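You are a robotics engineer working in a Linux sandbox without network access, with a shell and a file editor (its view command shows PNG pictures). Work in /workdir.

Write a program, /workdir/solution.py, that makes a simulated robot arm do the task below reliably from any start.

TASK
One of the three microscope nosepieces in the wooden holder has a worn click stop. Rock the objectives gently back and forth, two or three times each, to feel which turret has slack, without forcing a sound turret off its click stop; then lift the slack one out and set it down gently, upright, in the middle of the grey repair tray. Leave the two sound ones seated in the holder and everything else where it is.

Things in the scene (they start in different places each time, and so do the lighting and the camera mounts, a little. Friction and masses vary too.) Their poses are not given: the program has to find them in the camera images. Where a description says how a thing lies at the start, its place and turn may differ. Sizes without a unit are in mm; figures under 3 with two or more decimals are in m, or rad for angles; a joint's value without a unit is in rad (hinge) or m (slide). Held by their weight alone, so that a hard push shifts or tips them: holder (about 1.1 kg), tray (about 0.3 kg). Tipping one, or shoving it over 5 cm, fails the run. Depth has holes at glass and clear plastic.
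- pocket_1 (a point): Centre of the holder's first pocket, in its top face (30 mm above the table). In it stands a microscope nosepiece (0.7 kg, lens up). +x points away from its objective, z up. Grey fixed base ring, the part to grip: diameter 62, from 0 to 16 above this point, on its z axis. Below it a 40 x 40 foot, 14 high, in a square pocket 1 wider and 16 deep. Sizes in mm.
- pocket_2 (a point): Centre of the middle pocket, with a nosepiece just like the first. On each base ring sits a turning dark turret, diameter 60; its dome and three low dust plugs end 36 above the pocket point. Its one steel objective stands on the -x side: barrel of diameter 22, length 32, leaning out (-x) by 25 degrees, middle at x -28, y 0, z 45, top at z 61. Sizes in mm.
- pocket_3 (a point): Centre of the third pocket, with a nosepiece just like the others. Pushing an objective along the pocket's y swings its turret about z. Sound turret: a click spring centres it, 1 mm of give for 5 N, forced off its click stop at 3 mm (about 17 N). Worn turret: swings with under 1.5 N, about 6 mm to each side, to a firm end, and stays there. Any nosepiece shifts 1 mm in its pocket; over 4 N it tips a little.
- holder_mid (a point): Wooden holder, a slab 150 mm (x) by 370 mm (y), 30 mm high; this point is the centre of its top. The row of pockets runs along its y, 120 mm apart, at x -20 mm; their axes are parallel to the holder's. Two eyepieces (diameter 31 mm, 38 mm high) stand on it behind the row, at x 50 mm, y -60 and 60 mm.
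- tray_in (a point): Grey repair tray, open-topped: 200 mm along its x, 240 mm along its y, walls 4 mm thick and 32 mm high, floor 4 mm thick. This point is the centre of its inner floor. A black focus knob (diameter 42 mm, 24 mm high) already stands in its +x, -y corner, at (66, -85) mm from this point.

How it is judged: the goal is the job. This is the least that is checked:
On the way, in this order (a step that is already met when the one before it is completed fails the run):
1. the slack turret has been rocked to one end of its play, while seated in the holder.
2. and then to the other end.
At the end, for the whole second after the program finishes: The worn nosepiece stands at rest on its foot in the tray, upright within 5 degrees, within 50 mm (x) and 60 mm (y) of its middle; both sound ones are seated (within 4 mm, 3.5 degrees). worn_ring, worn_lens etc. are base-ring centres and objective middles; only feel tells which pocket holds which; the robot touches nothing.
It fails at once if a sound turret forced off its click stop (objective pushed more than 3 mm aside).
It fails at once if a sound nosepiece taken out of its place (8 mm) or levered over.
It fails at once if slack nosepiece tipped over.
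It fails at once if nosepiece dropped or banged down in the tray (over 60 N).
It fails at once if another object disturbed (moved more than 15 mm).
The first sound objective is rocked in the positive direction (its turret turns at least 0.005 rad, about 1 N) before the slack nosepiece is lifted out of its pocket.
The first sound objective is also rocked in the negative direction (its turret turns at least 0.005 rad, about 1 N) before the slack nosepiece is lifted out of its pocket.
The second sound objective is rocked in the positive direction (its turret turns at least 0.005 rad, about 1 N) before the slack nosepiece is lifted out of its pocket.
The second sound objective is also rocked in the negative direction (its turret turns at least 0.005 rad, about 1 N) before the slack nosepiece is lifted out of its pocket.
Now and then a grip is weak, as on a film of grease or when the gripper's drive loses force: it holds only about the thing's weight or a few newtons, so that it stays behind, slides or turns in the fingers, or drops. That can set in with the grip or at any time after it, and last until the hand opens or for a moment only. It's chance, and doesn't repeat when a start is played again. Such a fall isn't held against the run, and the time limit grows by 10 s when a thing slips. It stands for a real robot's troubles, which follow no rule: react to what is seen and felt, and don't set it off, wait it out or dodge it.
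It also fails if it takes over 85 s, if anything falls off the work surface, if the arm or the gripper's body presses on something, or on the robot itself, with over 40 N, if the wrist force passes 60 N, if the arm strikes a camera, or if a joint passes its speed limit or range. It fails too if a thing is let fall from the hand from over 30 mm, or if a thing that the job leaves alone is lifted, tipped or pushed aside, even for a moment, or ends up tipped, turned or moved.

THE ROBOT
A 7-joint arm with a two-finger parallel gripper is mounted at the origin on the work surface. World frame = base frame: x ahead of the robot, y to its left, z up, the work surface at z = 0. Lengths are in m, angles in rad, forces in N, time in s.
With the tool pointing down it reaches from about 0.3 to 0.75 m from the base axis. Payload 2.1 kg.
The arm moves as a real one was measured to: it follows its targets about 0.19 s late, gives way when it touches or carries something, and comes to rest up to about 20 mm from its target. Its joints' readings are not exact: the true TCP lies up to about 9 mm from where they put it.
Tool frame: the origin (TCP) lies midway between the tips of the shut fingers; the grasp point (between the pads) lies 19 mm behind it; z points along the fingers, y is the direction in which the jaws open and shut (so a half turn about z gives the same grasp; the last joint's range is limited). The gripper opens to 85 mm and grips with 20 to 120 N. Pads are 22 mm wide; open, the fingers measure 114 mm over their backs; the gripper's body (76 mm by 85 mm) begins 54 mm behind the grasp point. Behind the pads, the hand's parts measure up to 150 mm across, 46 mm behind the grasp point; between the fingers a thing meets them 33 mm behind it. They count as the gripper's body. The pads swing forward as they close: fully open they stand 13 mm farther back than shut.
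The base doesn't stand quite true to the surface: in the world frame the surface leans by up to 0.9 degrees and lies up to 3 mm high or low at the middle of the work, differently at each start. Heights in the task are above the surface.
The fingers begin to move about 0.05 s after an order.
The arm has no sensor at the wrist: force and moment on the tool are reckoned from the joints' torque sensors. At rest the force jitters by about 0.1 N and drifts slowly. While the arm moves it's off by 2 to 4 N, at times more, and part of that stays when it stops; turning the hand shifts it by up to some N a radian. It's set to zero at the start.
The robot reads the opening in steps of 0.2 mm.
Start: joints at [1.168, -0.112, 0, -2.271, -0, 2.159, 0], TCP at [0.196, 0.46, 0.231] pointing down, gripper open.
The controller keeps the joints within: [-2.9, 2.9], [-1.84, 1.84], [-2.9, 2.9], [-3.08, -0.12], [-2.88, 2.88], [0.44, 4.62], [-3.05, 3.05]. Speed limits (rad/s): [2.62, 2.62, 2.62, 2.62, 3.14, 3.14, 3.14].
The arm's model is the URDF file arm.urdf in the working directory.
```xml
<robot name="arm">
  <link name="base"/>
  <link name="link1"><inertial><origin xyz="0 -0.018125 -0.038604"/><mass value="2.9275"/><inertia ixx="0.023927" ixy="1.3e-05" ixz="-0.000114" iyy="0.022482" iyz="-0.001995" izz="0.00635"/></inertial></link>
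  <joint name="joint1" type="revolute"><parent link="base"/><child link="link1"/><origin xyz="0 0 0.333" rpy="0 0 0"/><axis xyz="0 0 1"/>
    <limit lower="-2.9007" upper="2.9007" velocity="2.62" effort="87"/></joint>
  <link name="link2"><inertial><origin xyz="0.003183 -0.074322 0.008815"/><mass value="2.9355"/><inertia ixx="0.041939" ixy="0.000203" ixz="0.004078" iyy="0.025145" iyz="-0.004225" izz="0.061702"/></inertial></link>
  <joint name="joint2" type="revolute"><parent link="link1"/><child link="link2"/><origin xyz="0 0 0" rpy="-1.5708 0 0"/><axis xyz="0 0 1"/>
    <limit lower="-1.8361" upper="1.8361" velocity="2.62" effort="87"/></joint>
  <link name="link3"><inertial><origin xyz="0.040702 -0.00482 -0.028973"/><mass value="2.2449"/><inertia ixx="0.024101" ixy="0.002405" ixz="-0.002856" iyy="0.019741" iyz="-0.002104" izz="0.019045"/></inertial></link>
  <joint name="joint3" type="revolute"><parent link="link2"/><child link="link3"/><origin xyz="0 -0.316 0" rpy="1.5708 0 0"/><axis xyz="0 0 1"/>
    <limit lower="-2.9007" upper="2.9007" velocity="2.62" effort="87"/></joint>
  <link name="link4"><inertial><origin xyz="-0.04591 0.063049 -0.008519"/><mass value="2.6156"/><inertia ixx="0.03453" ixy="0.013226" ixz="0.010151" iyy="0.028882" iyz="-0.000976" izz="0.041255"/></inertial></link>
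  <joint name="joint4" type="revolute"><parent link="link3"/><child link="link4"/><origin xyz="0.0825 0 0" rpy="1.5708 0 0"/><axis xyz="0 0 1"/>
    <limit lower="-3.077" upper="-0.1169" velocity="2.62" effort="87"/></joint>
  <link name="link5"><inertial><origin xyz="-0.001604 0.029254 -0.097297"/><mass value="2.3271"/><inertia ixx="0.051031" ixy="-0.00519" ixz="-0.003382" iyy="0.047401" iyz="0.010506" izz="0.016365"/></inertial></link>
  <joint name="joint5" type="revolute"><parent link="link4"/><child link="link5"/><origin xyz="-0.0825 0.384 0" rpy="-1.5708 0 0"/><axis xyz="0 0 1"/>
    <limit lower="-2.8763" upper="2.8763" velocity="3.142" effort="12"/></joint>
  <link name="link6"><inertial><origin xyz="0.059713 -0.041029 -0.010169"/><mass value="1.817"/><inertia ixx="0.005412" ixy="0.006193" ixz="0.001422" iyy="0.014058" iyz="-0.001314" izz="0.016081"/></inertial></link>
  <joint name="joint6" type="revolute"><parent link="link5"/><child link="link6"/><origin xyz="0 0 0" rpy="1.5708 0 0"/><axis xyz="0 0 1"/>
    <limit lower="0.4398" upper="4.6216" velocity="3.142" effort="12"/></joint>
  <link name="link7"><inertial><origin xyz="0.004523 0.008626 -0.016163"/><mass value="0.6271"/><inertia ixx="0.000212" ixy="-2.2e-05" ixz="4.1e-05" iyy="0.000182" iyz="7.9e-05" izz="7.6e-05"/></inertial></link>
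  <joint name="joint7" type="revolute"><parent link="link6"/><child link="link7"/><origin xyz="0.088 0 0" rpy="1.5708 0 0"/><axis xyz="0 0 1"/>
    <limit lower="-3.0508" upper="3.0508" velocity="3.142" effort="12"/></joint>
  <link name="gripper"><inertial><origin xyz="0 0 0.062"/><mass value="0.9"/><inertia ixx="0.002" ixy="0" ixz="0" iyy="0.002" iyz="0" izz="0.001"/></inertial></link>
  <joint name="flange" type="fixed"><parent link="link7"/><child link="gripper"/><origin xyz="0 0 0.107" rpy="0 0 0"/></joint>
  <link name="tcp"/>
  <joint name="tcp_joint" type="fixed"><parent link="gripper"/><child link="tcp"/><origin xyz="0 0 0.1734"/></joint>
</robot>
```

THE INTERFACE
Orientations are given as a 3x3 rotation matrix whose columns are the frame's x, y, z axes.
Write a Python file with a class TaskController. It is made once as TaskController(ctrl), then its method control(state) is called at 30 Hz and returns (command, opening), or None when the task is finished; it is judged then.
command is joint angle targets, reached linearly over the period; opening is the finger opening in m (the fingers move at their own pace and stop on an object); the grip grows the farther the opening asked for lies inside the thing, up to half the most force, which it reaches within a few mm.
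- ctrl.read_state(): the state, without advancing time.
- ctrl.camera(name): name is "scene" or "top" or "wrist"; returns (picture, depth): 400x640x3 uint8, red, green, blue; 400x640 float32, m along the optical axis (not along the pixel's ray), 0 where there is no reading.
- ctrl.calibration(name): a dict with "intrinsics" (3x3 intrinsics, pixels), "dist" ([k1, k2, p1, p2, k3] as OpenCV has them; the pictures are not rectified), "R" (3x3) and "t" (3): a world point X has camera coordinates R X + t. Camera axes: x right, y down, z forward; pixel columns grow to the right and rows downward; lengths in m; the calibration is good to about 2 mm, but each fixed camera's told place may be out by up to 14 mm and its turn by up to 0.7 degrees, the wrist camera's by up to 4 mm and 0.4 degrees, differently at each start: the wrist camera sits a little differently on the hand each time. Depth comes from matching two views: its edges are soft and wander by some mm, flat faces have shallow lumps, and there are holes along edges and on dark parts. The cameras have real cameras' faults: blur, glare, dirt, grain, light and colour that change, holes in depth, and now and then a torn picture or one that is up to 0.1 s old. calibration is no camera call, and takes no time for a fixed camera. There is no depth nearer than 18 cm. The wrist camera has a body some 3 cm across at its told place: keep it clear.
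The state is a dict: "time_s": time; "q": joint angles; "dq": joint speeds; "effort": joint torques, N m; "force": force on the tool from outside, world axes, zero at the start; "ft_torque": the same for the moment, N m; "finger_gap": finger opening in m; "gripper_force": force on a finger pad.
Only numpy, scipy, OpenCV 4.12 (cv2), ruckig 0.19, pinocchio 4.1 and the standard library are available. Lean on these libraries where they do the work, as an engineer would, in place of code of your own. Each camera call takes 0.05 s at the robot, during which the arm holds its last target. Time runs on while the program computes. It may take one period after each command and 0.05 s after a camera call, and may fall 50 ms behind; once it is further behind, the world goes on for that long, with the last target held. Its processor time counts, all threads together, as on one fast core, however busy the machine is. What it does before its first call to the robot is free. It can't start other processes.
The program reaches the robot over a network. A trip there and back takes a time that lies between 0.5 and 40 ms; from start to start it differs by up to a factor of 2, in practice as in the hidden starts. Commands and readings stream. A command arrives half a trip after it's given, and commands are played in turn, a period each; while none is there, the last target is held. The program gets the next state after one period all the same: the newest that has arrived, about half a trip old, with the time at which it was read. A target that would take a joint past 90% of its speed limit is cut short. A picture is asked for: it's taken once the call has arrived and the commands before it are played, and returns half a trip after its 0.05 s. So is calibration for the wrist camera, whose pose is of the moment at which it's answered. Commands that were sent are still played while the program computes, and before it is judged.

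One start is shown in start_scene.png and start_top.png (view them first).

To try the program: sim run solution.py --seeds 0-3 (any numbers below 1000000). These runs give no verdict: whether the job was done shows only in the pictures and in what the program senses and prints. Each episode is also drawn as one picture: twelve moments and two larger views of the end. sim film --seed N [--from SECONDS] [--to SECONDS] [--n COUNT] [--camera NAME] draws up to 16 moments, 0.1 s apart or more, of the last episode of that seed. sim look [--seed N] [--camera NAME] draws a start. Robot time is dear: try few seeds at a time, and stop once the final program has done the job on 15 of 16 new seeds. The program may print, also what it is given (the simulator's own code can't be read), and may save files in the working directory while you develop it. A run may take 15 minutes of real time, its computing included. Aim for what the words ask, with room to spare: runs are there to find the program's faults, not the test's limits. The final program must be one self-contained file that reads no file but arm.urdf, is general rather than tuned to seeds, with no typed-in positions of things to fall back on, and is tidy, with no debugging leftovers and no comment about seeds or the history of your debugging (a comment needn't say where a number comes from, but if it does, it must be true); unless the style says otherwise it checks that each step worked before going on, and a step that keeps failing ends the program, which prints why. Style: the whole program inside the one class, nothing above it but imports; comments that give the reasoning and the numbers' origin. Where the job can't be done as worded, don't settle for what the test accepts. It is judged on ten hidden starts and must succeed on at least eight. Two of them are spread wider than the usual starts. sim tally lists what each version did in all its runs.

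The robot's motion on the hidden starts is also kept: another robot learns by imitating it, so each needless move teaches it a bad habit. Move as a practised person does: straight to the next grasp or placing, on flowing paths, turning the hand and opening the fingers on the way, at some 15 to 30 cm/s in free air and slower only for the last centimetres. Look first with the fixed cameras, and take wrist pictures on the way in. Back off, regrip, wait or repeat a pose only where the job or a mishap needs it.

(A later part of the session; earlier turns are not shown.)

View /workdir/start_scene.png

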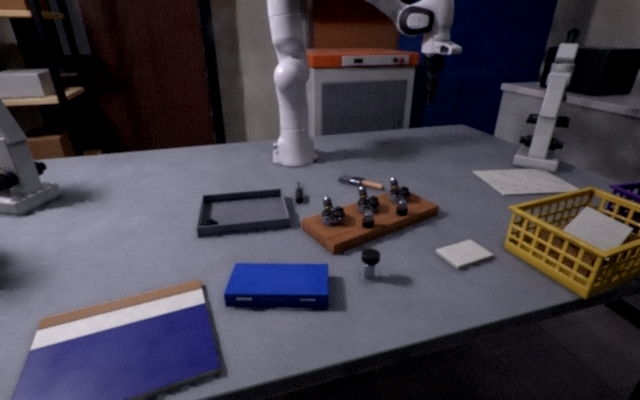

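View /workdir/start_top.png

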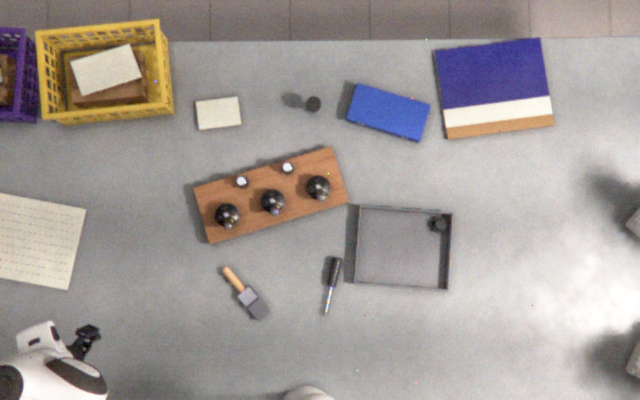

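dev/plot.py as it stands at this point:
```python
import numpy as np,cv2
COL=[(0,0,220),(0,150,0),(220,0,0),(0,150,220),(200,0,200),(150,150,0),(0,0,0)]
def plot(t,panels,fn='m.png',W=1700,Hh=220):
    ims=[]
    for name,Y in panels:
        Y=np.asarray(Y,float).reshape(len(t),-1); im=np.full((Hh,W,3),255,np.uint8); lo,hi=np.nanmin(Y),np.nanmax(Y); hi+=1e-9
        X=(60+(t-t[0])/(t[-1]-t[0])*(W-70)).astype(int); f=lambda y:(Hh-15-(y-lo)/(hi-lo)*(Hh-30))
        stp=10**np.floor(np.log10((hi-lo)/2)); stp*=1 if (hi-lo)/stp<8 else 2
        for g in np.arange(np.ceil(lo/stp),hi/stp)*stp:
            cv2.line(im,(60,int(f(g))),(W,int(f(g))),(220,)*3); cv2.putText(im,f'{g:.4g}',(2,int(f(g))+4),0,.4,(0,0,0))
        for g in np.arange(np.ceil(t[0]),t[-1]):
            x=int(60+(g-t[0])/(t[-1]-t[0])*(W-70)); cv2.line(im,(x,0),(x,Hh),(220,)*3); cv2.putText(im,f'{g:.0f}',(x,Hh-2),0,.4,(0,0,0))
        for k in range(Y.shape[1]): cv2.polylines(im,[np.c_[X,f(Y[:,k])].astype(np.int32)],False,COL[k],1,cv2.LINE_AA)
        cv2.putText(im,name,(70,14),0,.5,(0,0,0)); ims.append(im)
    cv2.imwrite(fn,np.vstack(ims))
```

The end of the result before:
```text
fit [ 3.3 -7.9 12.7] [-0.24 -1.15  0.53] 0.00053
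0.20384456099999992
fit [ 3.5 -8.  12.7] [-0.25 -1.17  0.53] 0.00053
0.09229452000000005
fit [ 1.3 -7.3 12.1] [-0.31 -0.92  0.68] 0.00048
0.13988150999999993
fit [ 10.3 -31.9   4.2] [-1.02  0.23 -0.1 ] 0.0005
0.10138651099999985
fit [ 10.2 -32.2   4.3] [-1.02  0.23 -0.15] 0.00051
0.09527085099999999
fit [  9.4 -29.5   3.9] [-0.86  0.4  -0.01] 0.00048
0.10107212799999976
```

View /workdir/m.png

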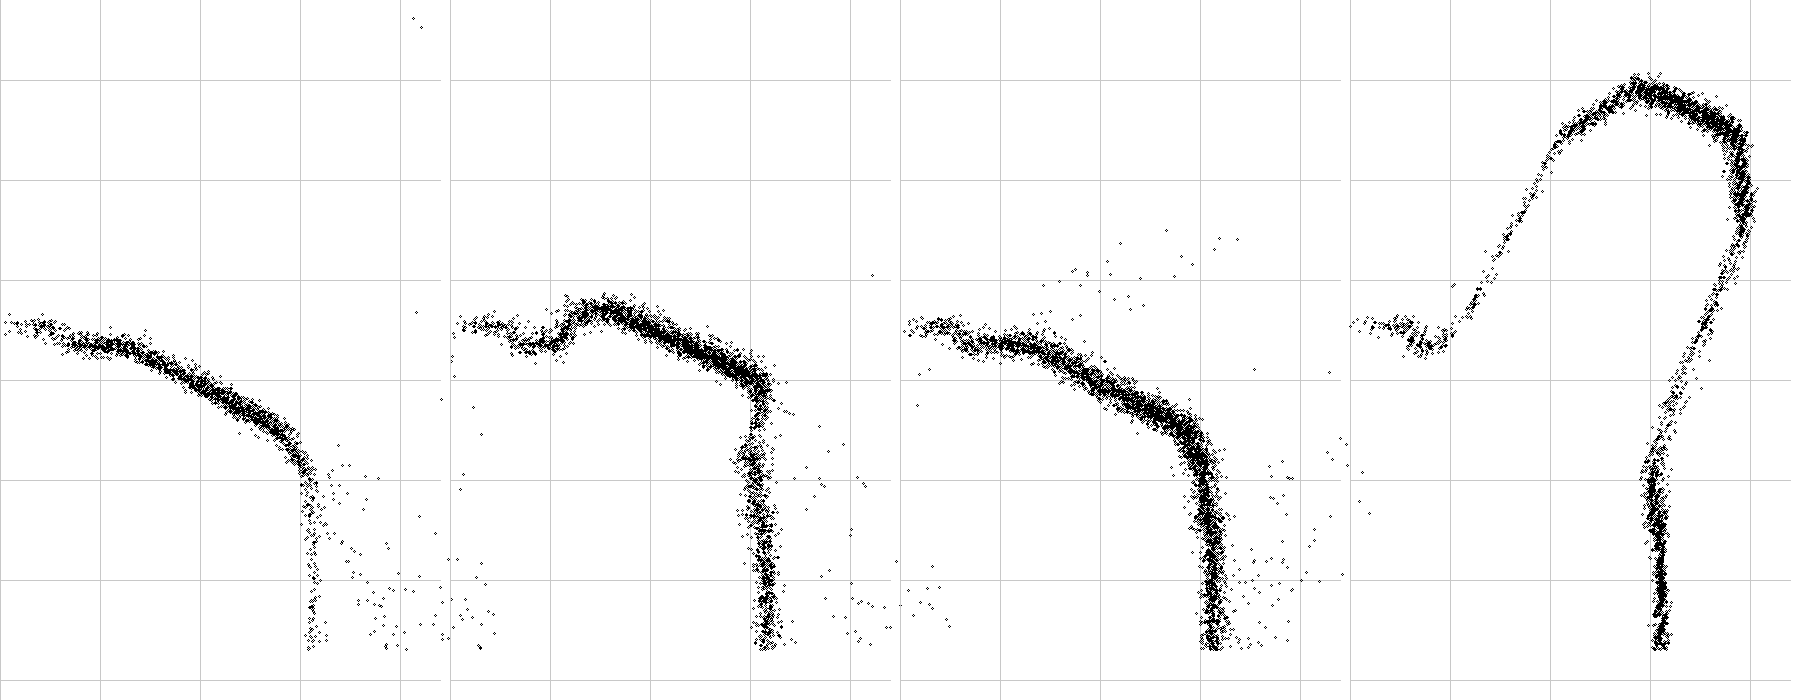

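```bash
cd /workdir; cat > solution.py <<'E'
import cv2
import numpy as np
import pinocchio as pin
import ruckig
from scipy.interpolate import CubicSpline
from scipy.optimize import least_squares
from scipy.spatial import cKDTree
from scipy.special import expit


class TaskController:
    """Feels which nosepiece has a slack turret and moves that one to the tray.

    The top camera finds holder and tray, and the wrist camera refines the holder's pose
    on the way in. The fingers straddle each objective and rock it until a pad feels a
    firm end on either side; the travel between the two ends is the turret's play.

    The job is a generator that yields once per control period. It lays overlapping
    moves on a reference pose, which servo() makes the arm follow. A pose is a 6-vector:
    TCP position, and the rotation vector that turns a downward-pointing hand.
    Units are m, rad, N and s.
    """

    # Geometry, from the task's description.
    HOLDER_HALF = (0.075, 0.185)
    HOLDER_HEIGHT = 0.030
    POCKET_X, POCKET_PITCH = -0.020, 0.120
    TRAY_HALF = (0.100, 0.120)
    TRAY_FLOOR, TRAY_WALL = 0.004, 0.032
    RING, FOOT, BARREL, LENS_TOP = 0.062, 0.014, 0.022, 0.061
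    LEAN = np.radians(25)
    WEIGHT = 0.7 * 9.81
    OPEN = 0.085
    DOWN = np.diag([1.0, -1.0, -1.0])

    # TCP places in a nosepiece's frame. Rocking: pads beside the barrel's middle, tips
    # just above the plugs. Gripping: at the ring's width the pads stand 6 mm back, so
    # the tips are 4 mm above the ring's lower edge and the palm 10 mm above the lens.
    ROCK_AT = np.array([-0.030, 0.0, 0.040])
    GRIP_AT = np.array([0.0, 0.0, -0.002])
    HOP_HEIGHT = LENS_TOP + 0.017
    LOOK_HEIGHT = 0.110     # keeps a whole nosepiece beyond the wrist camera's 18 cm

    # Rocking. The entry gap forgives 19 mm of error; the rocking gap leaves 5 mm a side.
    ENTRY_GAP, ROCK_GAP = 0.060, 0.032
    FIRM = 2.4              # over the worn turret's 1.5 N, under the 4 N that tips
    FEEL_SPEED = 0.012      # with the arm's delay, a push then peaks near 4 N
    SLACK = 0.008           # midway between the plays measured: 3 mm sound, 13 mm worn

    # The arm, fitted to recorded motion: a spring-damper in the joints plus one at the
    # flange, dry friction, an uncompensated weight at the hand, and a dead time.
    JOINT_K = np.array([40.0, 30, 50, 25, 35, 25, 10])
    JOINT_D = np.array([4.0, 6, 5, 5, 3, 2, 1])
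    FLANGE_K = np.repeat([400.0, 15.0], 3)
    FLANGE_D = np.repeat([37.0, 2.0], 3)
    FRICTION = np.array([0.8, 1.15, 1.05, 0.7, 0.7, 0.7, 0.32])
    HAND_WEIGHT = 2.5
    DELAY = 0.13
    # Feedback stays softer than the arm's own spring, so the delay can't make it ring.
    GAIN_P = np.repeat([250.0, 10.0], 3)
    GAIN_I = np.repeat([900.0, 30.0], 3)
    TRIM_LIMIT = np.repeat([6.0, 0.6], 3)

    # Height map of the table within the arm's reach.
    CELL = 0.005
    MAP_CORNER = np.array([0.15, -0.65])
    MAP_SHAPE = (150, 260)

    def __init__(self, ctrl):
        cv2.setNumThreads(1)
        self.ctrl = ctrl
        self.model = pin.buildModelFromUrdf("arm.urdf")
        self.data = self.model.createData()
        self.tcp_id = self.model.getFrameId("tcp")
        self.flange_id = self.model.getFrameId("gripper")
        self.holder_templates = self.templates(self.holder_relief, self.HOLDER_HALF, np.pi)
        self.tray_templates = self.templates(self.tray_relief, self.TRAY_HALF, np.pi / 2)

        self.moves = []                 # (start time, timing, path) of moves under way
        self.history = []               # (time, reference pose, joint angles)
        self.slide = np.zeros(7)        # the way each joint last moved, -1 to 1
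        self.trim = np.zeros(6)         # integrated feedback wrench
        self.pressing = False           # contact is wanted: don't integrate against it
        self.load = self.load_goal = 0.0
        self.opening = self.opening_goal = self.OPEN
        self.opening_speed = 0.15
        self.side_errors = []           # felt minus seen place of the objectives
        self.job = self.run()

    def control(self, state):
        self.state, self.now = state, state["time_s"]
        self.hand = self.forward(state["q"])
        try:
            next(self.job)
        except StopIteration:
            return None
        except RuntimeError as reason:
            print(f"Stopped: {reason}")
            return None
        return self.servo(), self.opening

    # ------------------------------------------------------------------ the job

    def run(self):
        self.q_ref = self.state["q"].copy()
        self.base = self.pose_of(self.hand)
        self.history.append((self.now, self.base.copy(), self.q_ref))
        wrist = self.ctrl.calibration("wrist")
        self.wrist_lens = self.lens(wrist, 3)
        self.wrist_mount = self.hand.inverse() * pin.SE3(wrist["R"], wrist["t"]).inverse()
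        self.survey()
        yield

        # Work along the row from the end nearest to the hand.
        rows = [-self.POCKET_PITCH, 0.0, self.POCKET_PITCH]
        if self.holder.actInv(self.hand.translation)[1] > 0:
            rows.reverse()
        yield from self.approach(rows[0])
        plays, seen = [], []
        for row in rows:
            if plays:
                yield from self.hop(row)
            plays.append((yield from self.test(row)))
            seen.append(self.pocket(row))
        print("Play of the turrets, mm:", np.round(np.array(plays) * 1000, 1))
        if sum(play > self.SLACK for play in plays) != 1:
            raise RuntimeError("the feel does not single out one slack turret")
        worn = int(np.argmax(plays))
        yield from self.transfer(seen[worn], rows[worn], worn == len(rows) - 1)

    def approach(self, row):
        """Sweep to the first objective, correcting the course from a wrist picture."""
        goal = self.hand_pose(self.pocket(row), self.ROCK_AT)
        # The top camera may be 30 mm out, so stay well above the lenses until the picture.
        hover = goal.copy()
        hover[2] += self.LOOK_HEIGHT - self.ROCK_AT[2]
        arrival = self.move(hover - self.goal())
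        self.set_fingers(self.ENTRY_GAP + 0.010)
        yield from self.until(arrival - 0.45)
        yield from self.sight_holder()
        self.travel(self.hand_pose(self.pocket(row), self.ROCK_AT), overlap=0.6)
        yield from self.settle()

    def hop(self, row):
        """Arc over the lenses to straddle the objective at this place in the row."""
        pocket = self.pocket(row)
        self.set_fingers(self.ENTRY_GAP)
        self.travel(self.hand_pose(pocket, self.ROCK_AT),
                    height=pocket.translation[2] + self.HOP_HEIGHT, overlap=0.65)
        yield from self.settle()

    def test(self, row):
        """Rock the straddled objective twice to and fro, and return its play.

        A third time decides if the first two disagree.
        """
        yield from self.sight_holder()
        pocket = self.pocket(row)
        self.move(self.hand_pose(pocket, self.ROCK_AT) - self.goal(), speed=0.04)
        yield from self.close_in()

        side = pocket.rotation[:, 1]
        first = -1.0 if row > 0 else 1.0
        ends = []
        for _ in range(3):
            for sign in (first, -first):
                yield from self.stroke(sign * side, from_end=bool(ends))
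                ends.append(pocket.actInv(self.hand.translation)[1])
            free = self.state["finger_gap"] - self.BARREL
            plays = np.abs(np.diff(ends)) - free
            if len(ends) > 2 and np.ptp(plays[-3:]) < 0.003:
                break
        self.side_errors.append(np.mean(ends[-2:]) * side)
        return float(np.median(plays[-3:]))

    def close_in(self):
        """Narrow the fingers round the objective; slowly once a pad might meet it."""
        self.set_fingers(self.ROCK_GAP + 0.008, 0.10)
        yield from self.until(self.now + 1.0, lambda: self.opening == self.opening_goal)
        self.set_fingers(self.ROCK_GAP, 0.03)
        yield from self.until(self.now + 0.3, lambda: self.push() > 0.5)

    def stroke(self, direction, from_end):
        """Move sideways until the objective pushes back firmly."""
        step = np.r_[direction, 0, 0, 0]
        start, force = self.hand.translation.copy(), self.state["force"]
        if from_end:
            # Unwind the arm's spring and cross the free gap briskly, feel only beyond.
            wound = (start - self.reference()[:3]) @ direction
            self.move(step * (max(wound, 0.0) + 0.004), speed=0.05)
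        # The longest true stroke is 23 mm: the free gap plus a worn turret's play.
        deadline = self.move(step * 0.034, speed=self.FEEL_SPEED) + self.DELAY
        released, last = not from_end, self.push()
        while True:
            yield
            push = self.push()
            self.pressing = push > 0
            released = released or push < 1.0
            if released and push >= self.FIRM and push > last:
                break
            last = push
            # The wrist force is coarse, but also covers contacts that miss the pads.
            if (force - self.state["force"]) @ direction > (14.0 if from_end else 10.0):
                self.halt()
                raise RuntimeError("the hand met something other than the objective")
            if self.now > deadline:
                raise RuntimeError("no objective was felt between the fingers")
        self.halt()
        self.pressing = False

    def transfer(self, piece, row, straddled):
        """Take the worn nosepiece to the tray, and take it up again if it slips."""
        # What stood in the way at the start, less the worn nosepiece itself.
        others = np.linalg.norm(self.tall[:, :2] - piece.translation[:2], axis=1) > 0.060
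        self.tall = self.tall[others]
        height = None if straddled else piece.translation[2] + self.HOP_HEIGHT
        for _ in range(5):
            yield from self.reach(piece, height)
            height = None
            if not (yield from self.grip()):
                print("The grip is not firm: gripping again.")
                yield from self.release()
                continue
            if not (yield from self.lift()):
                print("The nosepiece slipped on lifting: gripping again.")
                continue
            yield from self.carry()
            piece = yield from self.find_piece(row)
            place = self.tray.inverse() * piece
            tilt = np.arccos(min(place.rotation[2, 2], 1.0))
            miss = np.linalg.norm(place.translation[:2])
            if miss < 0.030 and tilt < np.radians(8) and place.translation[2] < self.FOOT + 0.008:
                print(f"The worn nosepiece stands in the tray, {miss * 1000:.0f} mm from its middle.")
                return
            if tilt > np.radians(40):
                raise RuntimeError("the nosepiece has fallen over and can't be gripped from above")
            print("The nosepiece is not in its place: taking it up again.")
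        raise RuntimeError("the nosepiece keeps slipping from the fingers")

    def reach(self, piece, height):
        """Bring the open fingers down round the base ring."""
        self.set_fingers(self.OPEN)
        self.travel(self.hand_pose(piece, self.GRIP_AT), height=height, overlap=0.45)
        yield from self.settle()

    def grip(self):
        """Close on the ring and tell whether it is held firmly."""
        self.pressing = True
        self.set_fingers(self.RING - 0.012, 0.06)
        yield from self.until(self.now + 1.2, lambda: self.state["gripper_force"] > 45)
        yield from self.until(self.now + 0.1)
        self.held_gap = self.state["finger_gap"]
        self.held_force = self.state["gripper_force"]
        return abs(self.held_gap - self.RING) < 0.003 and self.held_force > 30

    def slipping(self):
        """The drive has lost force, or the pads have left the ring for the thinner turret."""
        return (self.state["gripper_force"] < 0.4 * self.held_force
                or self.state["finger_gap"] < self.held_gap - 0.0012)

    def lost(self):
        return self.state["finger_gap"] < self.RING - 0.006

    def lift(self):
        """Draw the foot straight out of its seat; on a slip, put it back and let go."""
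        self.route, clearance = self.plan_route()
        up = self.holder.rotation[:, 2]
        seat = self.goal()
        rise = max(clearance + self.FOOT + self.GRIP_AT[2] - self.elevation(seat[:3]), 0.025)
        self.load_goal, self.pressing = self.WEIGHT, False
        top = self.move(np.r_[up * rise, 0, 0, 0], speed=0.08)
        if not (yield from self.until(top - 0.12, self.slipping)):
            return True
        self.halt()
        if not self.lost():
            yield from self.lower(self.reference()[2] - seat[2], 0.0)
        yield from self.release()
        return False

    def carry(self):
        """Carry the nosepiece to the tray's middle, set it down and let go."""
        goal = self.hand_pose(self.tray, self.GRIP_AT + [0, 0, self.FOOT], yaw=self.goal()[5])
        path = np.outer(np.linspace(0, 1, len(self.route)), goal - self.goal())
        path[:, :2] = self.route - self.route[0]
        path[:, 2] = self.table_z(self.route) - self.table_z(self.route[0])
        arrival = self.move(path, speed=0.22)
        yield from self.until(arrival - 0.35, self.lost)
        if not self.lost():
            # Feel for the floor from higher up if the nosepiece may hang low.
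            drop = self.goal()[2] - goal[2]
            yield from self.lower(drop + 0.012, drop - (0.032 if self.slipping() else 0.018))
            if not self.pressing and not self.lost():
                raise RuntimeError("the tray's floor was not felt")
        if self.lost():
            print("The nosepiece slipped out of the fingers.")
            self.halt()
        self.left_at = self.hand.translation.copy()
        yield from self.release()

    def lower(self, depth, brisk):
        """Go down by at most depth, the first part briskly, until the foot bears weight."""
        down = np.r_[-self.holder.rotation[:, 2], 0, 0, 0]
        brisk = max(brisk, 0.0)
        slow_start = self.now + 0.6 * (self.move(down * brisk, speed=0.12) - self.now)
        end = self.move(down * (depth - brisk), speed=0.025, start=slow_start)
        yield from self.until(slow_start, self.lost)
        hanging = self.state["force"][2]

        def landed():
            # Force alone is too noisy while moving: the hand must also have been held up.
            rise = self.state["force"][2] - hanging
            held_up = self.hand.translation[2] - self.expected()[2]
            return (held_up > 0.004 and rise > 3.0) or held_up > 0.008 or rise > 15.0

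        self.pressing = True
        yield from self.until(end + 0.3, lambda: landed() or self.lost())
        self.pressing = landed()
        self.halt()
        if self.pressing:
            # Unwind the arm's spring as the weight goes, so the hand stays put on opening.
            self.move(down * (self.reference()[2] - self.hand.translation[2]))

    def release(self):
        self.load_goal = 0.0
        self.set_fingers(self.OPEN, 0.08)
        opened = yield from self.until(
            self.now + 2.0, lambda: self.state["finger_gap"] > self.RING + 0.012)
        self.pressing = False
        if not opened:
            raise RuntimeError("the fingers do not open")

    def plan_route(self):
        """Return the xy path to the tray and the foot's height above the table on it.

        The route is low and bows round whatever is tall, so that a slip means a short
        fall and never one onto a sound nosepiece. Only if no bow is clear does it go over.
        """
        start, end = self.goal()[:2], self.tray.translation[:2]
        low = self.TRAY_WALL + 0.020
        u = np.linspace(0, 1, 25)[:, None]
        line = start + u * (end - start)
        # 45 mm from the TCP to a finger's back or the objective's tip, and 15 mm to spare.
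        room = 0.060
        tree = cKDTree(self.tall[:, :2])
        for bow in sorted(np.linspace(-0.26, 0.26, 53), key=abs):
            route = line + 4 * u * (1 - u) * bow * self.holder.rotation[:2, 0]
            reach = np.linalg.norm(route[1:-1], axis=1)
            if tree.query(route)[0].min() > room and 0.28 < reach.min() and reach.max() < 0.78:
                return route, low
        near = cKDTree(line).query(self.tall[:, :2])[0] < room
        return line, max(low, self.tall[near, 2].max(initial=0.0) + 0.025)

    # ------------------------------------------------------------------ frames

    def forward(self, q):
        pin.framesForwardKinematics(self.model, self.data, q)
        return self.data.oMf[self.tcp_id].copy()

    def pose_of(self, frame):
        return np.r_[frame.translation, pin.log3(frame.rotation @ self.DOWN)]

    def hand_pose(self, frame, point, yaw=None):
        """Pose with the TCP at a seen frame's point, pointing down that frame's z.

        The jaws lie along the frame's y unless a yaw is given. Of the two half turns,
        the one with the camera on the robot's side is taken.
        """
        position = frame.act(point)
        if self.side_errors:
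            position = position + np.mean(self.side_errors, axis=0)
        own = np.arctan2(frame.rotation[1, 0], frame.rotation[0, 0])
        if yaw is None:
            yaw = own - np.pi * np.round(own / np.pi)
        return np.r_[position, pin.log3(frame.rotation @ pin.rpy.rotate("z", yaw - own))]

    def pocket(self, row):
        return self.holder * pin.SE3(np.eye(3), np.array([self.POCKET_X, row, 0.0]))

    def table_z(self, xy):
        normal, origin = self.holder.rotation[:, 2], self.holder.translation
        return origin[2] - ((xy - origin[:2]) @ normal[:2] + self.HOLDER_HEIGHT) / normal[2]

    def elevation(self, points):
        return points[..., 2] - self.table_z(points[..., :2])

    @staticmethod
    def inside(frame, points):
        return (points - frame.translation) @ frame.rotation

    # ------------------------------------------------------------------ motion

    def move(self, path, speed=0.28, start=None):
        """Add a jerk-limited move to the reference and return the time it ends.

        path is a change of pose, or a list of them from zero on.
        """
        start = self.now if start is None else start
        if path.ndim == 1:
            path = np.array([np.zeros(6), path])
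        # A radian of turn takes as long as 0.2 m of travel.
        steps = np.linalg.norm(np.diff(path, axis=0) * np.repeat([1.0, 0.2], 3), axis=1)
        length = np.r_[0.0, np.cumsum(steps)]
        if length[-1] < 1e-5:
            return start
        limits = ruckig.InputParameter(1)
        limits.target_position = [length[-1]]
        limits.max_velocity, limits.max_acceleration, limits.max_jerk = [speed], [0.8], [5.0]
        timing = ruckig.Trajectory(1)
        ruckig.Ruckig(1).calculate(limits, timing)
        self.moves.append((start, timing, CubicSpline(length, path)))
        return start + timing.duration

    def travel(self, goal, height=None, overlap=0.5):
        """Go up to height (if given), across, and down to goal in one flowing arc.

        overlap is the share of the rise and of the descent made while going across.
        """
        up = np.array([0, 0, 1.0, 0, 0, 0])
        start = self.now
        if height is not None:
            start += (1 - overlap) * (self.move(up * (height - self.goal()[2])) - self.now)
        across = goal - self.goal()
        down = up * across[2]
        arrival = self.move(across - down, start=start)
        duration = self.move(down, speed=0.12) - self.now
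        if duration > 0:
            self.moves[-1] = (max(self.now, arrival - overlap * duration), *self.moves[-1][1:])

    def reference(self, time=None):
        time = self.now if time is None else time
        pose = self.base.copy()
        for start, timing, path in self.moves:
            pose += path(timing.at_time(float(np.clip(time - start, 0, timing.duration)))[0][0])
        return pose

    def goal(self):
        return self.reference(np.inf)

    def halt(self):
        self.base, self.moves = self.reference(), []

    def recall(self, time, field):
        times = [entry[0] for entry in self.history]
        values = np.array([entry[field] for entry in self.history])
        return np.array([np.interp(time, times, column) for column in values.T])

    def expected(self):
        """Where the hand should be by now, given the arm's dead time."""
        return self.recall(self.now - self.DELAY, 1)

    def until(self, deadline, condition=lambda: False):
        """Run on to the deadline or the condition, and tell whether it was the condition."""
        while not condition():
            if self.now >= deadline:
                return False
            yield
        return True

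    def settle(self):
        """Let the moves play out, and check that nothing has held the hand up."""
        end = max((start + timing.duration for start, timing, _ in self.moves), default=self.now)
        force = self.state["force"][2]
        if (yield from self.until(end + 0.05, lambda: self.state["force"][2] - force > 20.0)):
            raise RuntimeError("the fingers came down on something")
        arrived = yield from self.until(
            end + 2.0, lambda: np.linalg.norm(self.goal()[:3] - self.hand.translation) < 0.003)
        if not arrived and np.linalg.norm(self.goal()[:3] - self.hand.translation) > 0.007:
            raise RuntimeError("the hand does not reach its place")

    def set_fingers(self, opening, speed=0.15):
        self.opening_goal, self.opening_speed = opening, speed

    def push(self):
        """Force of a one-sided touch: measured, the pad reading is half of it."""
        return 2 * self.state["gripper_force"]

    def jacobian(self, q, frame_id):
        return pin.computeFrameJacobian(self.model, self.data, q, frame_id, pin.LOCAL_WORLD_ALIGNED)

    def pose_error(self, pose, frame):
        turn = pin.exp3(pose[3:]) @ self.DOWN @ frame.rotation.T
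        return np.r_[pose[:3] - frame.translation, pin.log3(turn)]

    def inverse(self, pose):
        """Damped least squares; joint 3 moves little, which keeps the elbow upright."""
        q, freedom = self.q_ref.copy(), np.array([1, 1, 0.05, 1, 1, 1, 1])
        for _ in range(3):
            error = self.pose_error(pose, self.forward(q))
            jacobian = self.jacobian(q, self.tcp_id)
            weighted = freedom[:, None] * jacobian.T
            q += weighted @ np.linalg.solve(jacobian @ weighted + 1e-5 * np.eye(6), error)
        return self.within_range(q)

    def within_range(self, q):
        return np.clip(q, self.model.lowerPositionLimit + 0.05, self.model.upperPositionLimit - 0.05)

    def servo(self):
        """Joint targets that stretch the arm's spring by just the torque the motion needs."""
        if all(self.now > start + timing.duration for start, timing, _ in self.moves):
            self.halt()
        dt = max(self.now - self.history[-1][0], 1 / 30)
        pose = self.reference()
        q = self.inverse(pose)
        change, self.q_ref = q - self.q_ref, q
        self.history = self.history[-20:] + [(self.now, pose, self.state["q"])]

        tick = 1 / 30
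        reach = self.opening_speed * tick
        self.opening = float(np.clip(self.opening_goal, self.opening - reach, self.opening + reach))
        self.load += np.clip(self.load_goal - self.load, -30 * tick, 30 * tick)
        # Friction turns round within 3 mrad of a joint's reversal.
        self.slide = np.clip(self.slide + change / 0.0015, -1, 1)

        error = self.pose_error(self.expected(), self.hand)
        if not self.pressing:
            self.trim = np.clip(self.trim + self.GAIN_I * error * tick,
                                -self.TRIM_LIMIT, self.TRIM_LIMIT)
        wrench = self.GAIN_P * error + self.trim
        wrench[2] += self.HAND_WEIGHT + self.load

        flange = self.jacobian(q, self.flange_id)
        stiffness = np.diag(self.JOINT_K) + flange.T @ (self.FLANGE_K[:, None] * flange)
        damping = np.diag(self.JOINT_D) + flange.T @ (self.FLANGE_D[:, None] * flange)
        # Only most of the friction is made up for: all of it would let the joints creep.
        torque = (damping @ change / dt + 0.85 * self.FRICTION * self.slide
                  + self.jacobian(q, self.tcp_id).T @ wrench)
        return self.within_range(q + np.linalg.solve(stiffness, torque))

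    # ------------------------------------------------------------------ top camera

    @staticmethod
    def lens(calibration, stride):
        """The stride, and the ray at unit depth of every stride-th pixel."""
        pixels = np.dstack(np.meshgrid(np.arange(0.0, 640, stride), np.arange(0.0, 400, stride)))
        rays = cv2.undistortPoints(pixels.reshape(-1, 1, 2),
                                   calibration["intrinsics"], calibration["dist"])
        return stride, np.c_[rays[:, 0], np.ones(len(rays))]

    @staticmethod
    def cloud(depth, lens, camera):
        stride, rays = lens
        depth = depth[::stride, ::stride].ravel()
        points = rays[depth > 0] * depth[depth > 0, None]
        return points @ camera.rotation.T + camera.translation

    def holder_relief(self, x, y):
        """Heights of the laden holder, with edges as soft as the top camera's."""
        def within(margin):
            return expit(margin / 0.0035)
        beside = self.beside_pocket(y)
        return (self.HOLDER_HEIGHT * within(self.HOLDER_HALF[0] - abs(x))
                * within(self.HOLDER_HALF[1] - abs(y))
                + 0.032 * within(self.RING / 2 - np.hypot(x - self.POCKET_X, beside))
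                + 0.020 * within(self.BARREL / 2 - np.hypot(x - self.POCKET_X + 0.032, beside))
                + 0.030 * within(0.0155 - np.hypot(x - 0.050, abs(y) - 0.060)))

    def tray_relief(self, x, y):
        """Heights of the tray; blurred, its thin walls show at half their height."""
        wall = np.maximum(abs(x) - self.TRAY_HALF[0], abs(y) - self.TRAY_HALF[1]) + 0.002
        return (self.TRAY_FLOOR * expit(-wall / 0.0035)
                + self.TRAY_WALL / 2 * np.exp(-(wall / 0.007) ** 2))

    def beside_pocket(self, y):
        return y - np.clip(np.round(y / self.POCKET_PITCH), -1, 1) * self.POCKET_PITCH

    @staticmethod
    def planar(place, xy):
        cos, sin = np.cos(place[2]), np.sin(place[2])
        x, y = xy[..., 0] - place[0], xy[..., 1] - place[1]
        return x * cos + y * sin, y * cos - x * sin

    def templates(self, relief, half, span):
        """Zero-mean height patterns, 6 degrees apart, scaled so a perfect match scores 1."""
        half = np.add(half, 0.015)
        radius = int(np.hypot(*half) / self.CELL)
        grid = np.dstack(np.mgrid[-radius:radius + 1, -radius:radius + 1]) * self.CELL
        patterns = []
        for yaw in np.arange(-span, span, np.radians(6)):
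            x, y = self.planar((0, 0, yaw), grid)
            window, heights = (abs(x) < half[0]) & (abs(y) < half[1]), relief(x, y)
            pattern = window * (heights - heights[window].mean())
            patterns.append((yaw, (pattern / (pattern ** 2).sum()).astype(np.float32)))
        return patterns

    def locate(self, heights, cells, templates, relief, half):
        """Place (x, y, yaw) of a relief in the height map, and its correlation there."""
        best = (-np.inf, None)
        padded = np.pad(heights, len(templates[0][1]) // 2)
        for yaw, pattern in templates:
            scores = cv2.matchTemplate(padded, pattern, cv2.TM_CCORR)
            if scores.max() > best[0]:
                best = (scores.max(), np.r_[cells.reshape(-1, 2)[scores.argmax()], yaw])
        x, y = self.planar(best[1], cells)
        near = (abs(x) < half[0] + 0.015) & (abs(y) < half[1] + 0.015)
        xy, seen = cells[near], heights[near]
        fit = least_squares(lambda place: relief(*self.planar(place, xy)) - seen, best[1],
                            loss="soft_l1", f_scale=0.005, max_nfev=8)
        return fit.x, np.corrcoef(fit.fun + seen, seen)[0, 1]

    def height_map(self, points):
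        """Mean height above the table in each cell, and the table's plane."""
        index = np.floor((points[:, :2] - self.MAP_CORNER) / self.CELL).astype(int)
        on_map = np.all((index >= 0) & (index < self.MAP_SHAPE), axis=1)
        points, index = points[on_map], np.ravel_multi_index(index[on_map].T, self.MAP_SHAPE)
        design = np.c_[points[:, :2], np.ones(len(points))]
        plane = np.array([0, 0, np.median(points[:, 2])])
        for band in (0.020, 0.010, 0.006):
            flat = np.flatnonzero(abs(points[:, 2] - design @ plane) < band)[::7]
            plane = np.linalg.lstsq(design[flat], points[flat, 2], rcond=None)[0]
        size = np.prod(self.MAP_SHAPE)
        sums = np.bincount(index, np.maximum(points[:, 2] - design @ plane, -0.01), size)
        heights = sums / np.maximum(np.bincount(index, minlength=size), 1)
        return heights.reshape(self.MAP_SHAPE).astype(np.float32), plane

    def survey(self):
        """Find the holder, the tray and all that stands tall, with the top camera."""
        calibration = self.ctrl.calibration("top")
        lens = self.lens(calibration, 1)
        camera = pin.SE3(calibration["R"], calibration["t"]).inverse()
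        cells = self.MAP_CORNER + (np.dstack(np.indices(self.MAP_SHAPE)) + 0.5) * self.CELL
        for _ in range(4):
            heights, plane = self.height_map(self.cloud(self.ctrl.camera("top")[1], lens, camera))
            # Heights are capped so that tall clutter can't outscore the true shape.
            holder, holder_match = self.locate(np.minimum(heights, 0.065), cells,
                                               self.holder_templates, self.holder_relief,
                                               self.HOLDER_HALF)
            x, y = self.planar(holder, cells)
            off_holder = (abs(x) > self.HOLDER_HALF[0] + 0.01) | (abs(y) > self.HOLDER_HALF[1] + 0.01)
            tray, tray_match = self.locate(np.minimum(heights, 0.020) * off_holder, cells,
                                           self.tray_templates, self.tray_relief, self.TRAY_HALF)
            if holder_match > 0.8 and tray_match > 0.5:
                break
        else:
            raise RuntimeError("the top camera does not show the holder and the tray")

        def frame(place, height):
            origin = np.r_[place[:2], plane @ [*place[:2], 1] + height]
            return pin.SE3(pin.rpy.rotate("z", place[2]), origin)

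        self.holder = frame(holder, self.HOLDER_HEIGHT)
        self.tray = frame(tray, self.TRAY_FLOOR)
        tall = cv2.medianBlur(heights, 3) > self.TRAY_WALL + 0.012
        self.tall = np.c_[cells[tall], heights[tall]]

    # ------------------------------------------------------------------ wrist camera

    def wrist_cloud(self):
        """Points seen by the wrist camera, placed by the joint angles at the exposure."""
        depth = self.ctrl.camera("wrist")[1]
        after = self.ctrl.read_state()
        self.history.append((after["time_s"] - 1e-3, self.history[-1][1], after["q"]))
        hand = self.forward(self.recall(after["time_s"] - 0.05, 2))
        self.history.pop()
        return self.cloud(depth, self.wrist_lens, hand * self.wrist_mount)

    @staticmethod
    def corner(a, b):
        """Signed distance to the meet of two solids whose faces are at right angles."""
        return np.minimum(np.maximum(a, b), 0) + np.hypot(np.maximum(a, 0), np.maximum(b, 0))

    def piece_distance(self, x, y, z):
        """Signed distance to a nosepiece; cone and plugs as measured in wrist pictures."""
        cos, sin = np.cos(self.LEAN), np.sin(self.LEAN)

        def leaning(out, aside, top, radius):
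            along = (out - top[0]) * sin + (z - top[1]) * cos
            off = np.hypot((out - top[0]) * cos - (z - top[1]) * sin, aside)
            return self.corner(off - radius, abs(along + 0.018) - 0.018)

        r = np.hypot(x, y)
        cone = np.maximum((z - 0.0335) * cos + (r - 0.012) * sin, z - 0.034)
        body = np.maximum(self.corner(r - self.RING / 2, -z), cone)
        plugs = np.maximum(leaning(np.maximum(x, abs(y)), np.minimum(abs(x), abs(y)),
                                   (0.022, 0.034), 0.010), 0.02 - z)
        return np.minimum(np.minimum(body, plugs), leaning(-x, y, (0.033, 0.0555), 0.0105))

    def holder_distance(self, points, empty_row=None):
        """Signed distance to the table and the laden holder, in the holder's frame."""
        x, y, z = points.T
        slab = self.corner(np.maximum(abs(x) - self.HOLDER_HALF[0], abs(y) - self.HOLDER_HALF[1]), z)
        eyepieces = self.corner(np.hypot(x - 0.050, abs(y) - 0.060) - 0.0155, z - 0.038)
        pieces = self.piece_distance(x - self.POCKET_X, self.beside_pocket(y), z)
        if empty_row is not None:
            pieces[abs(y - empty_row) < self.POCKET_PITCH / 2] = 1.0
        return np.minimum.reduce([slab, eyepieces, pieces, z + self.HOLDER_HEIGHT])

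    def register(self, distance, frame, points, scales, count):
        """Move a frame until about count of the points lie on its solid's surface."""
        points = self.inside(frame, points[::max(len(points) // count, 1)])
        shift = np.zeros(6)
        for scale in scales:
            fit = least_squares(lambda s: distance((points - s[:3]) @ pin.exp3(s[3:])), shift,
                                loss="cauchy", f_scale=scale, x_scale=np.repeat([0.01, 0.08], 3),
                                ftol=1e-3, max_nfev=10)
            shift = fit.x
        return frame * pin.SE3(pin.exp3(shift[3:]), shift[:3]), np.mean(abs(fit.fun) < 0.002)

    def sight_holder(self):
        """Refine the holder's pose from a wrist picture; the rest of the survey follows it."""
        for _ in range(4):
            points = self.wrist_cloud()
            x, y, _ = self.inside(self.holder, points).T
            near = (abs(x) < self.HOLDER_HALF[0] + 0.03) & (abs(y) < self.HOLDER_HALF[1] + 0.03)
            match = 0.0
            if near.sum() > 500:
                holder, match = self.register(self.holder_distance, self.holder, points[near],
                                              (0.010, 0.002), 1000)
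            yield
            if match > 0.8:
                break
        else:
            raise RuntimeError("the wrist camera does not show the holder")
        correction = holder * self.holder.inverse()
        flat = np.c_[self.tall[:, :2], self.table_z(self.tall[:, :2])]
        self.tall[:, :2] = self.inside(correction.inverse(), flat)[:, :2]
        self.holder, self.tray = holder, correction * self.tray

    def find_piece(self, row):
        """Rise from where the nosepiece left the fingers and return its pose."""
        above = self.goal()
        above[:2] = self.left_at[:2]
        above[2] = max(above[2], self.table_z(above[:2]) + self.FOOT) + self.LOOK_HEIGHT
        self.move(above - self.goal(), speed=0.2)
        yield from self.settle()
        for _ in range(4):
            points = self.wrist_cloud()
            points = points[np.linalg.norm(points[:, :2] - self.left_at[:2], axis=1) < 0.13]
            points = points[self.holder_distance(self.inside(self.holder, points), row) > 0.007]
            piece, match = self.fit_piece(points)
            yield
            if match > 0.6:
                return piece
        raise RuntimeError("the nosepiece can't be seen standing where it left the fingers")

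    def fit_piece(self, points):
        """Pose of a nosepiece among points that the holder doesn't explain."""
        high = points[self.elevation(points) > self.TRAY_WALL + 0.005]
        if len(high) < 30:
            return None, 0.0
        middle = np.median(high, axis=0)
        points = points[np.linalg.norm(points[:, :2] - middle[:2], axis=1) < 0.050]
        top = np.percentile(points[:, 2], 98)
        back = middle - points[points[:, 2] > top - 0.012].mean(axis=0)
        guess = pin.SE3(pin.rpy.rotate("z", np.arctan2(back[1], back[0])),
                        np.r_[middle[:2], top - 0.058])
        return self.register(lambda p: self.piece_distance(*p.T), guess, points,
                             (0.006, 0.0015), 500)
E
cat > dev/wrap.py <<'E'

import pickle, time as _time, traceback
_Base=TaskController
class TaskController(_Base):
    def __init__(s,ctrl):
        super().__init__(ctrl); s.log=[]; s.clouds=[]
    def stack(s):
        g=s.job; n=[]
        while g is not None and hasattr(g,'gi_code'): n.append(g.gi_code.co_name); g=g.gi_yieldfrom
        return '/'.join(x for x in n[1:] if x!='until')
    def control(s,st):
        try: r=super().control(st)
        except Exception: traceback.print_exc(); r=None
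        if r is None:
            fn=f'/workdir/dev/data/full_{_time.time_ns()}.pkl'
            pickle.dump(dict(log=s.log,clouds=s.clouds,holder=s.holder.homogeneous,tray=s.tray.homogeneous,tall=s.tall,route=getattr(s,'route',None)),open(fn,'wb'))
            L=s.log; pk=[round(2*max(l['gripper_force'] for l in g),1) for k,g in __import__('itertools').groupby(L,lambda l:'stroke' in l['tag'] or 'hop' in l['tag'] or 'close_in' in l['tag']) if k]
            print(fn[-24:],'peak push',pk,'side',[round(float(e@s.holder.rotation[:,1])*1e3,1) for e in s.side_errors],'holder',s.holder.translation.round(2),round(float(pin.log3(s.holder.rotation)[2]),2),'tray',s.tray.translation.round(2))
            return None
        s.log.append(dict(st,cmd=r[0],op=r[1],tag=s.stack(),p=s.hand.translation.copy(),ref=s.reference(),exp=s.expected(),err=s.pose_error(s.expected(),s.hand),trim=s.trim.copy()))
        return r
    def wrist_cloud(s):
        P=super().wrist_cloud(); s.clouds.append((s.now,P.astype(np.float32),s.holder.homogeneous,getattr(s,'left_at',None))); return P
    def register(s,d,f,p,*a):
        r=super().register(d,f,p,*a); x=f.inverse()*r[0]
        print(f' t={s.now:.1f} fit',(x.translation*1e3).round(1),np.degrees(pin.log3(x.rotation)).round(1),round(r[1],2),len(p)); return r
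    def locate(s,*a):
        r=super().locate(*a); print(' loc',r[0].round(3),round(r[1],2),end=''); return r
E
cat > dev/go.sh <<'E'
cd /workdir; cat solution.py dev/wrap.py $2 > dev/logged.py; sim run dev/logged.py --seeds $1 | grep -v "drawn"  | sed 's/(forces smoothed.*limit)//' | grep -v '^  printed'
E
cat > dev/p.py <<'E'
import sys,glob,pickle;sys.path.insert(0,'dev')
from plot import *
f=sys.argv[1]; f=sorted(glob.glob('dev/data/full*'))[int(f)] if len(f)<4 else glob.glob(f'dev/data/*{f}*')[0]
D=pickle.load(open(f,'rb'));L=D['log'];g=lambda k:np.array([l[k] for l in L]);t=g('time_s');H=D['holder'];R=H[:3,:3];o=H[:3,3]
a,b=(float(sys.argv[2]),float(sys.argv[3])) if len(sys.argv)>2 else (0,999)
if a<0:a+=t[-1]
k=(t>=a)&(t<=b);P=(g('p')-o)@R*1e3
last=None
for l in L:
    if l['tag']!=last and a<=l['time_s']<=b: print(f"{l['time_s']:.2f}:{l['tag'].split('/')[-1] if l['tag'].count('/')<2 else '/'.join(l['tag'].split('/')[-2:])}",end='  '); last=l['tag']
V=np.linalg.norm(np.gradient(P,t,axis=0),axis=1)
plot(t[k],[('pos',P[k]),('z',P[k,2]),('speed',V[k]),('err mm',(g('err')[:,:3]@R)[k]*1e3),('err deg',np.degrees(g('err')[:,3:]@R)[k]),('F',(g('force')@R)[k]),('gap',np.c_[g('finger_gap'),g('op')][k]*1e3),('push',np.minimum(2*g('gripper_force')[k],8)),('gf',g('gripper_force')[k])],Hh=190)
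E
bash dev/go.sh 0-0; python3 dev/p.py -1
```

View /workdir/m.png

```text
seed 0: ran (41.78 s, 0.08 s of it while the program computed)
  peaks : {'wrist_N': 9.32, 'joint_speed': 0.36}
     loc [ 0.595  0.1   -0.302] 0.95 loc [ 0.53  -0.264  0.112] 0.73 t=2.2 fit [ 3.9 -5.5  4.2] [-0.1 -1.2  1. ] 0.96 4463
     t=5.1 fit [-1.7  0.3 -1.7] [-0.1  0.1  0.2] 0.96 6355
     t=16.6 fit [-2.  -0.4 -1.8] [-0.1  0.2  0.1] 0.97 5682
     t=25.0 fit [-2.  -0.7 -2.2] [-0.1  0.2  0.1] 0.96 6091
    Play of the turrets, mm: [13.8  2.8  3. ]
     t=40.4 fit [5.  1.4 0.4] [-0.5 -0.3  2.3] 0.94 303
    The worn nosepiece stands in the tray, 4 mm from its middle.
    _1799218051939524038.pkl peak push [3.3, 3.3, 3.5] side [-1.8, -1.8, -1.8] holder [0.59 0.09 0.04] -0.28 tray [ 0.54 -0.27  0.01]
1 run
0.00:  0.21:approach  2.24:sight_holder  2.35:settle  5.12:sight_holder  5.22:close_in  5.83:stroke  13.29:settle  16.56:sight_holder  16.67:close_in  17.20:stroke  21.67:settle  25.03:sight_holder  25.15:close_in  25.68:stroke  29.65:reach/settle  32.48:grip  33.08:lift  33.62:carry  36.65:carry/lower  38.02:carry/release  38.42:find_piece/settle  40.35:find_piece
```

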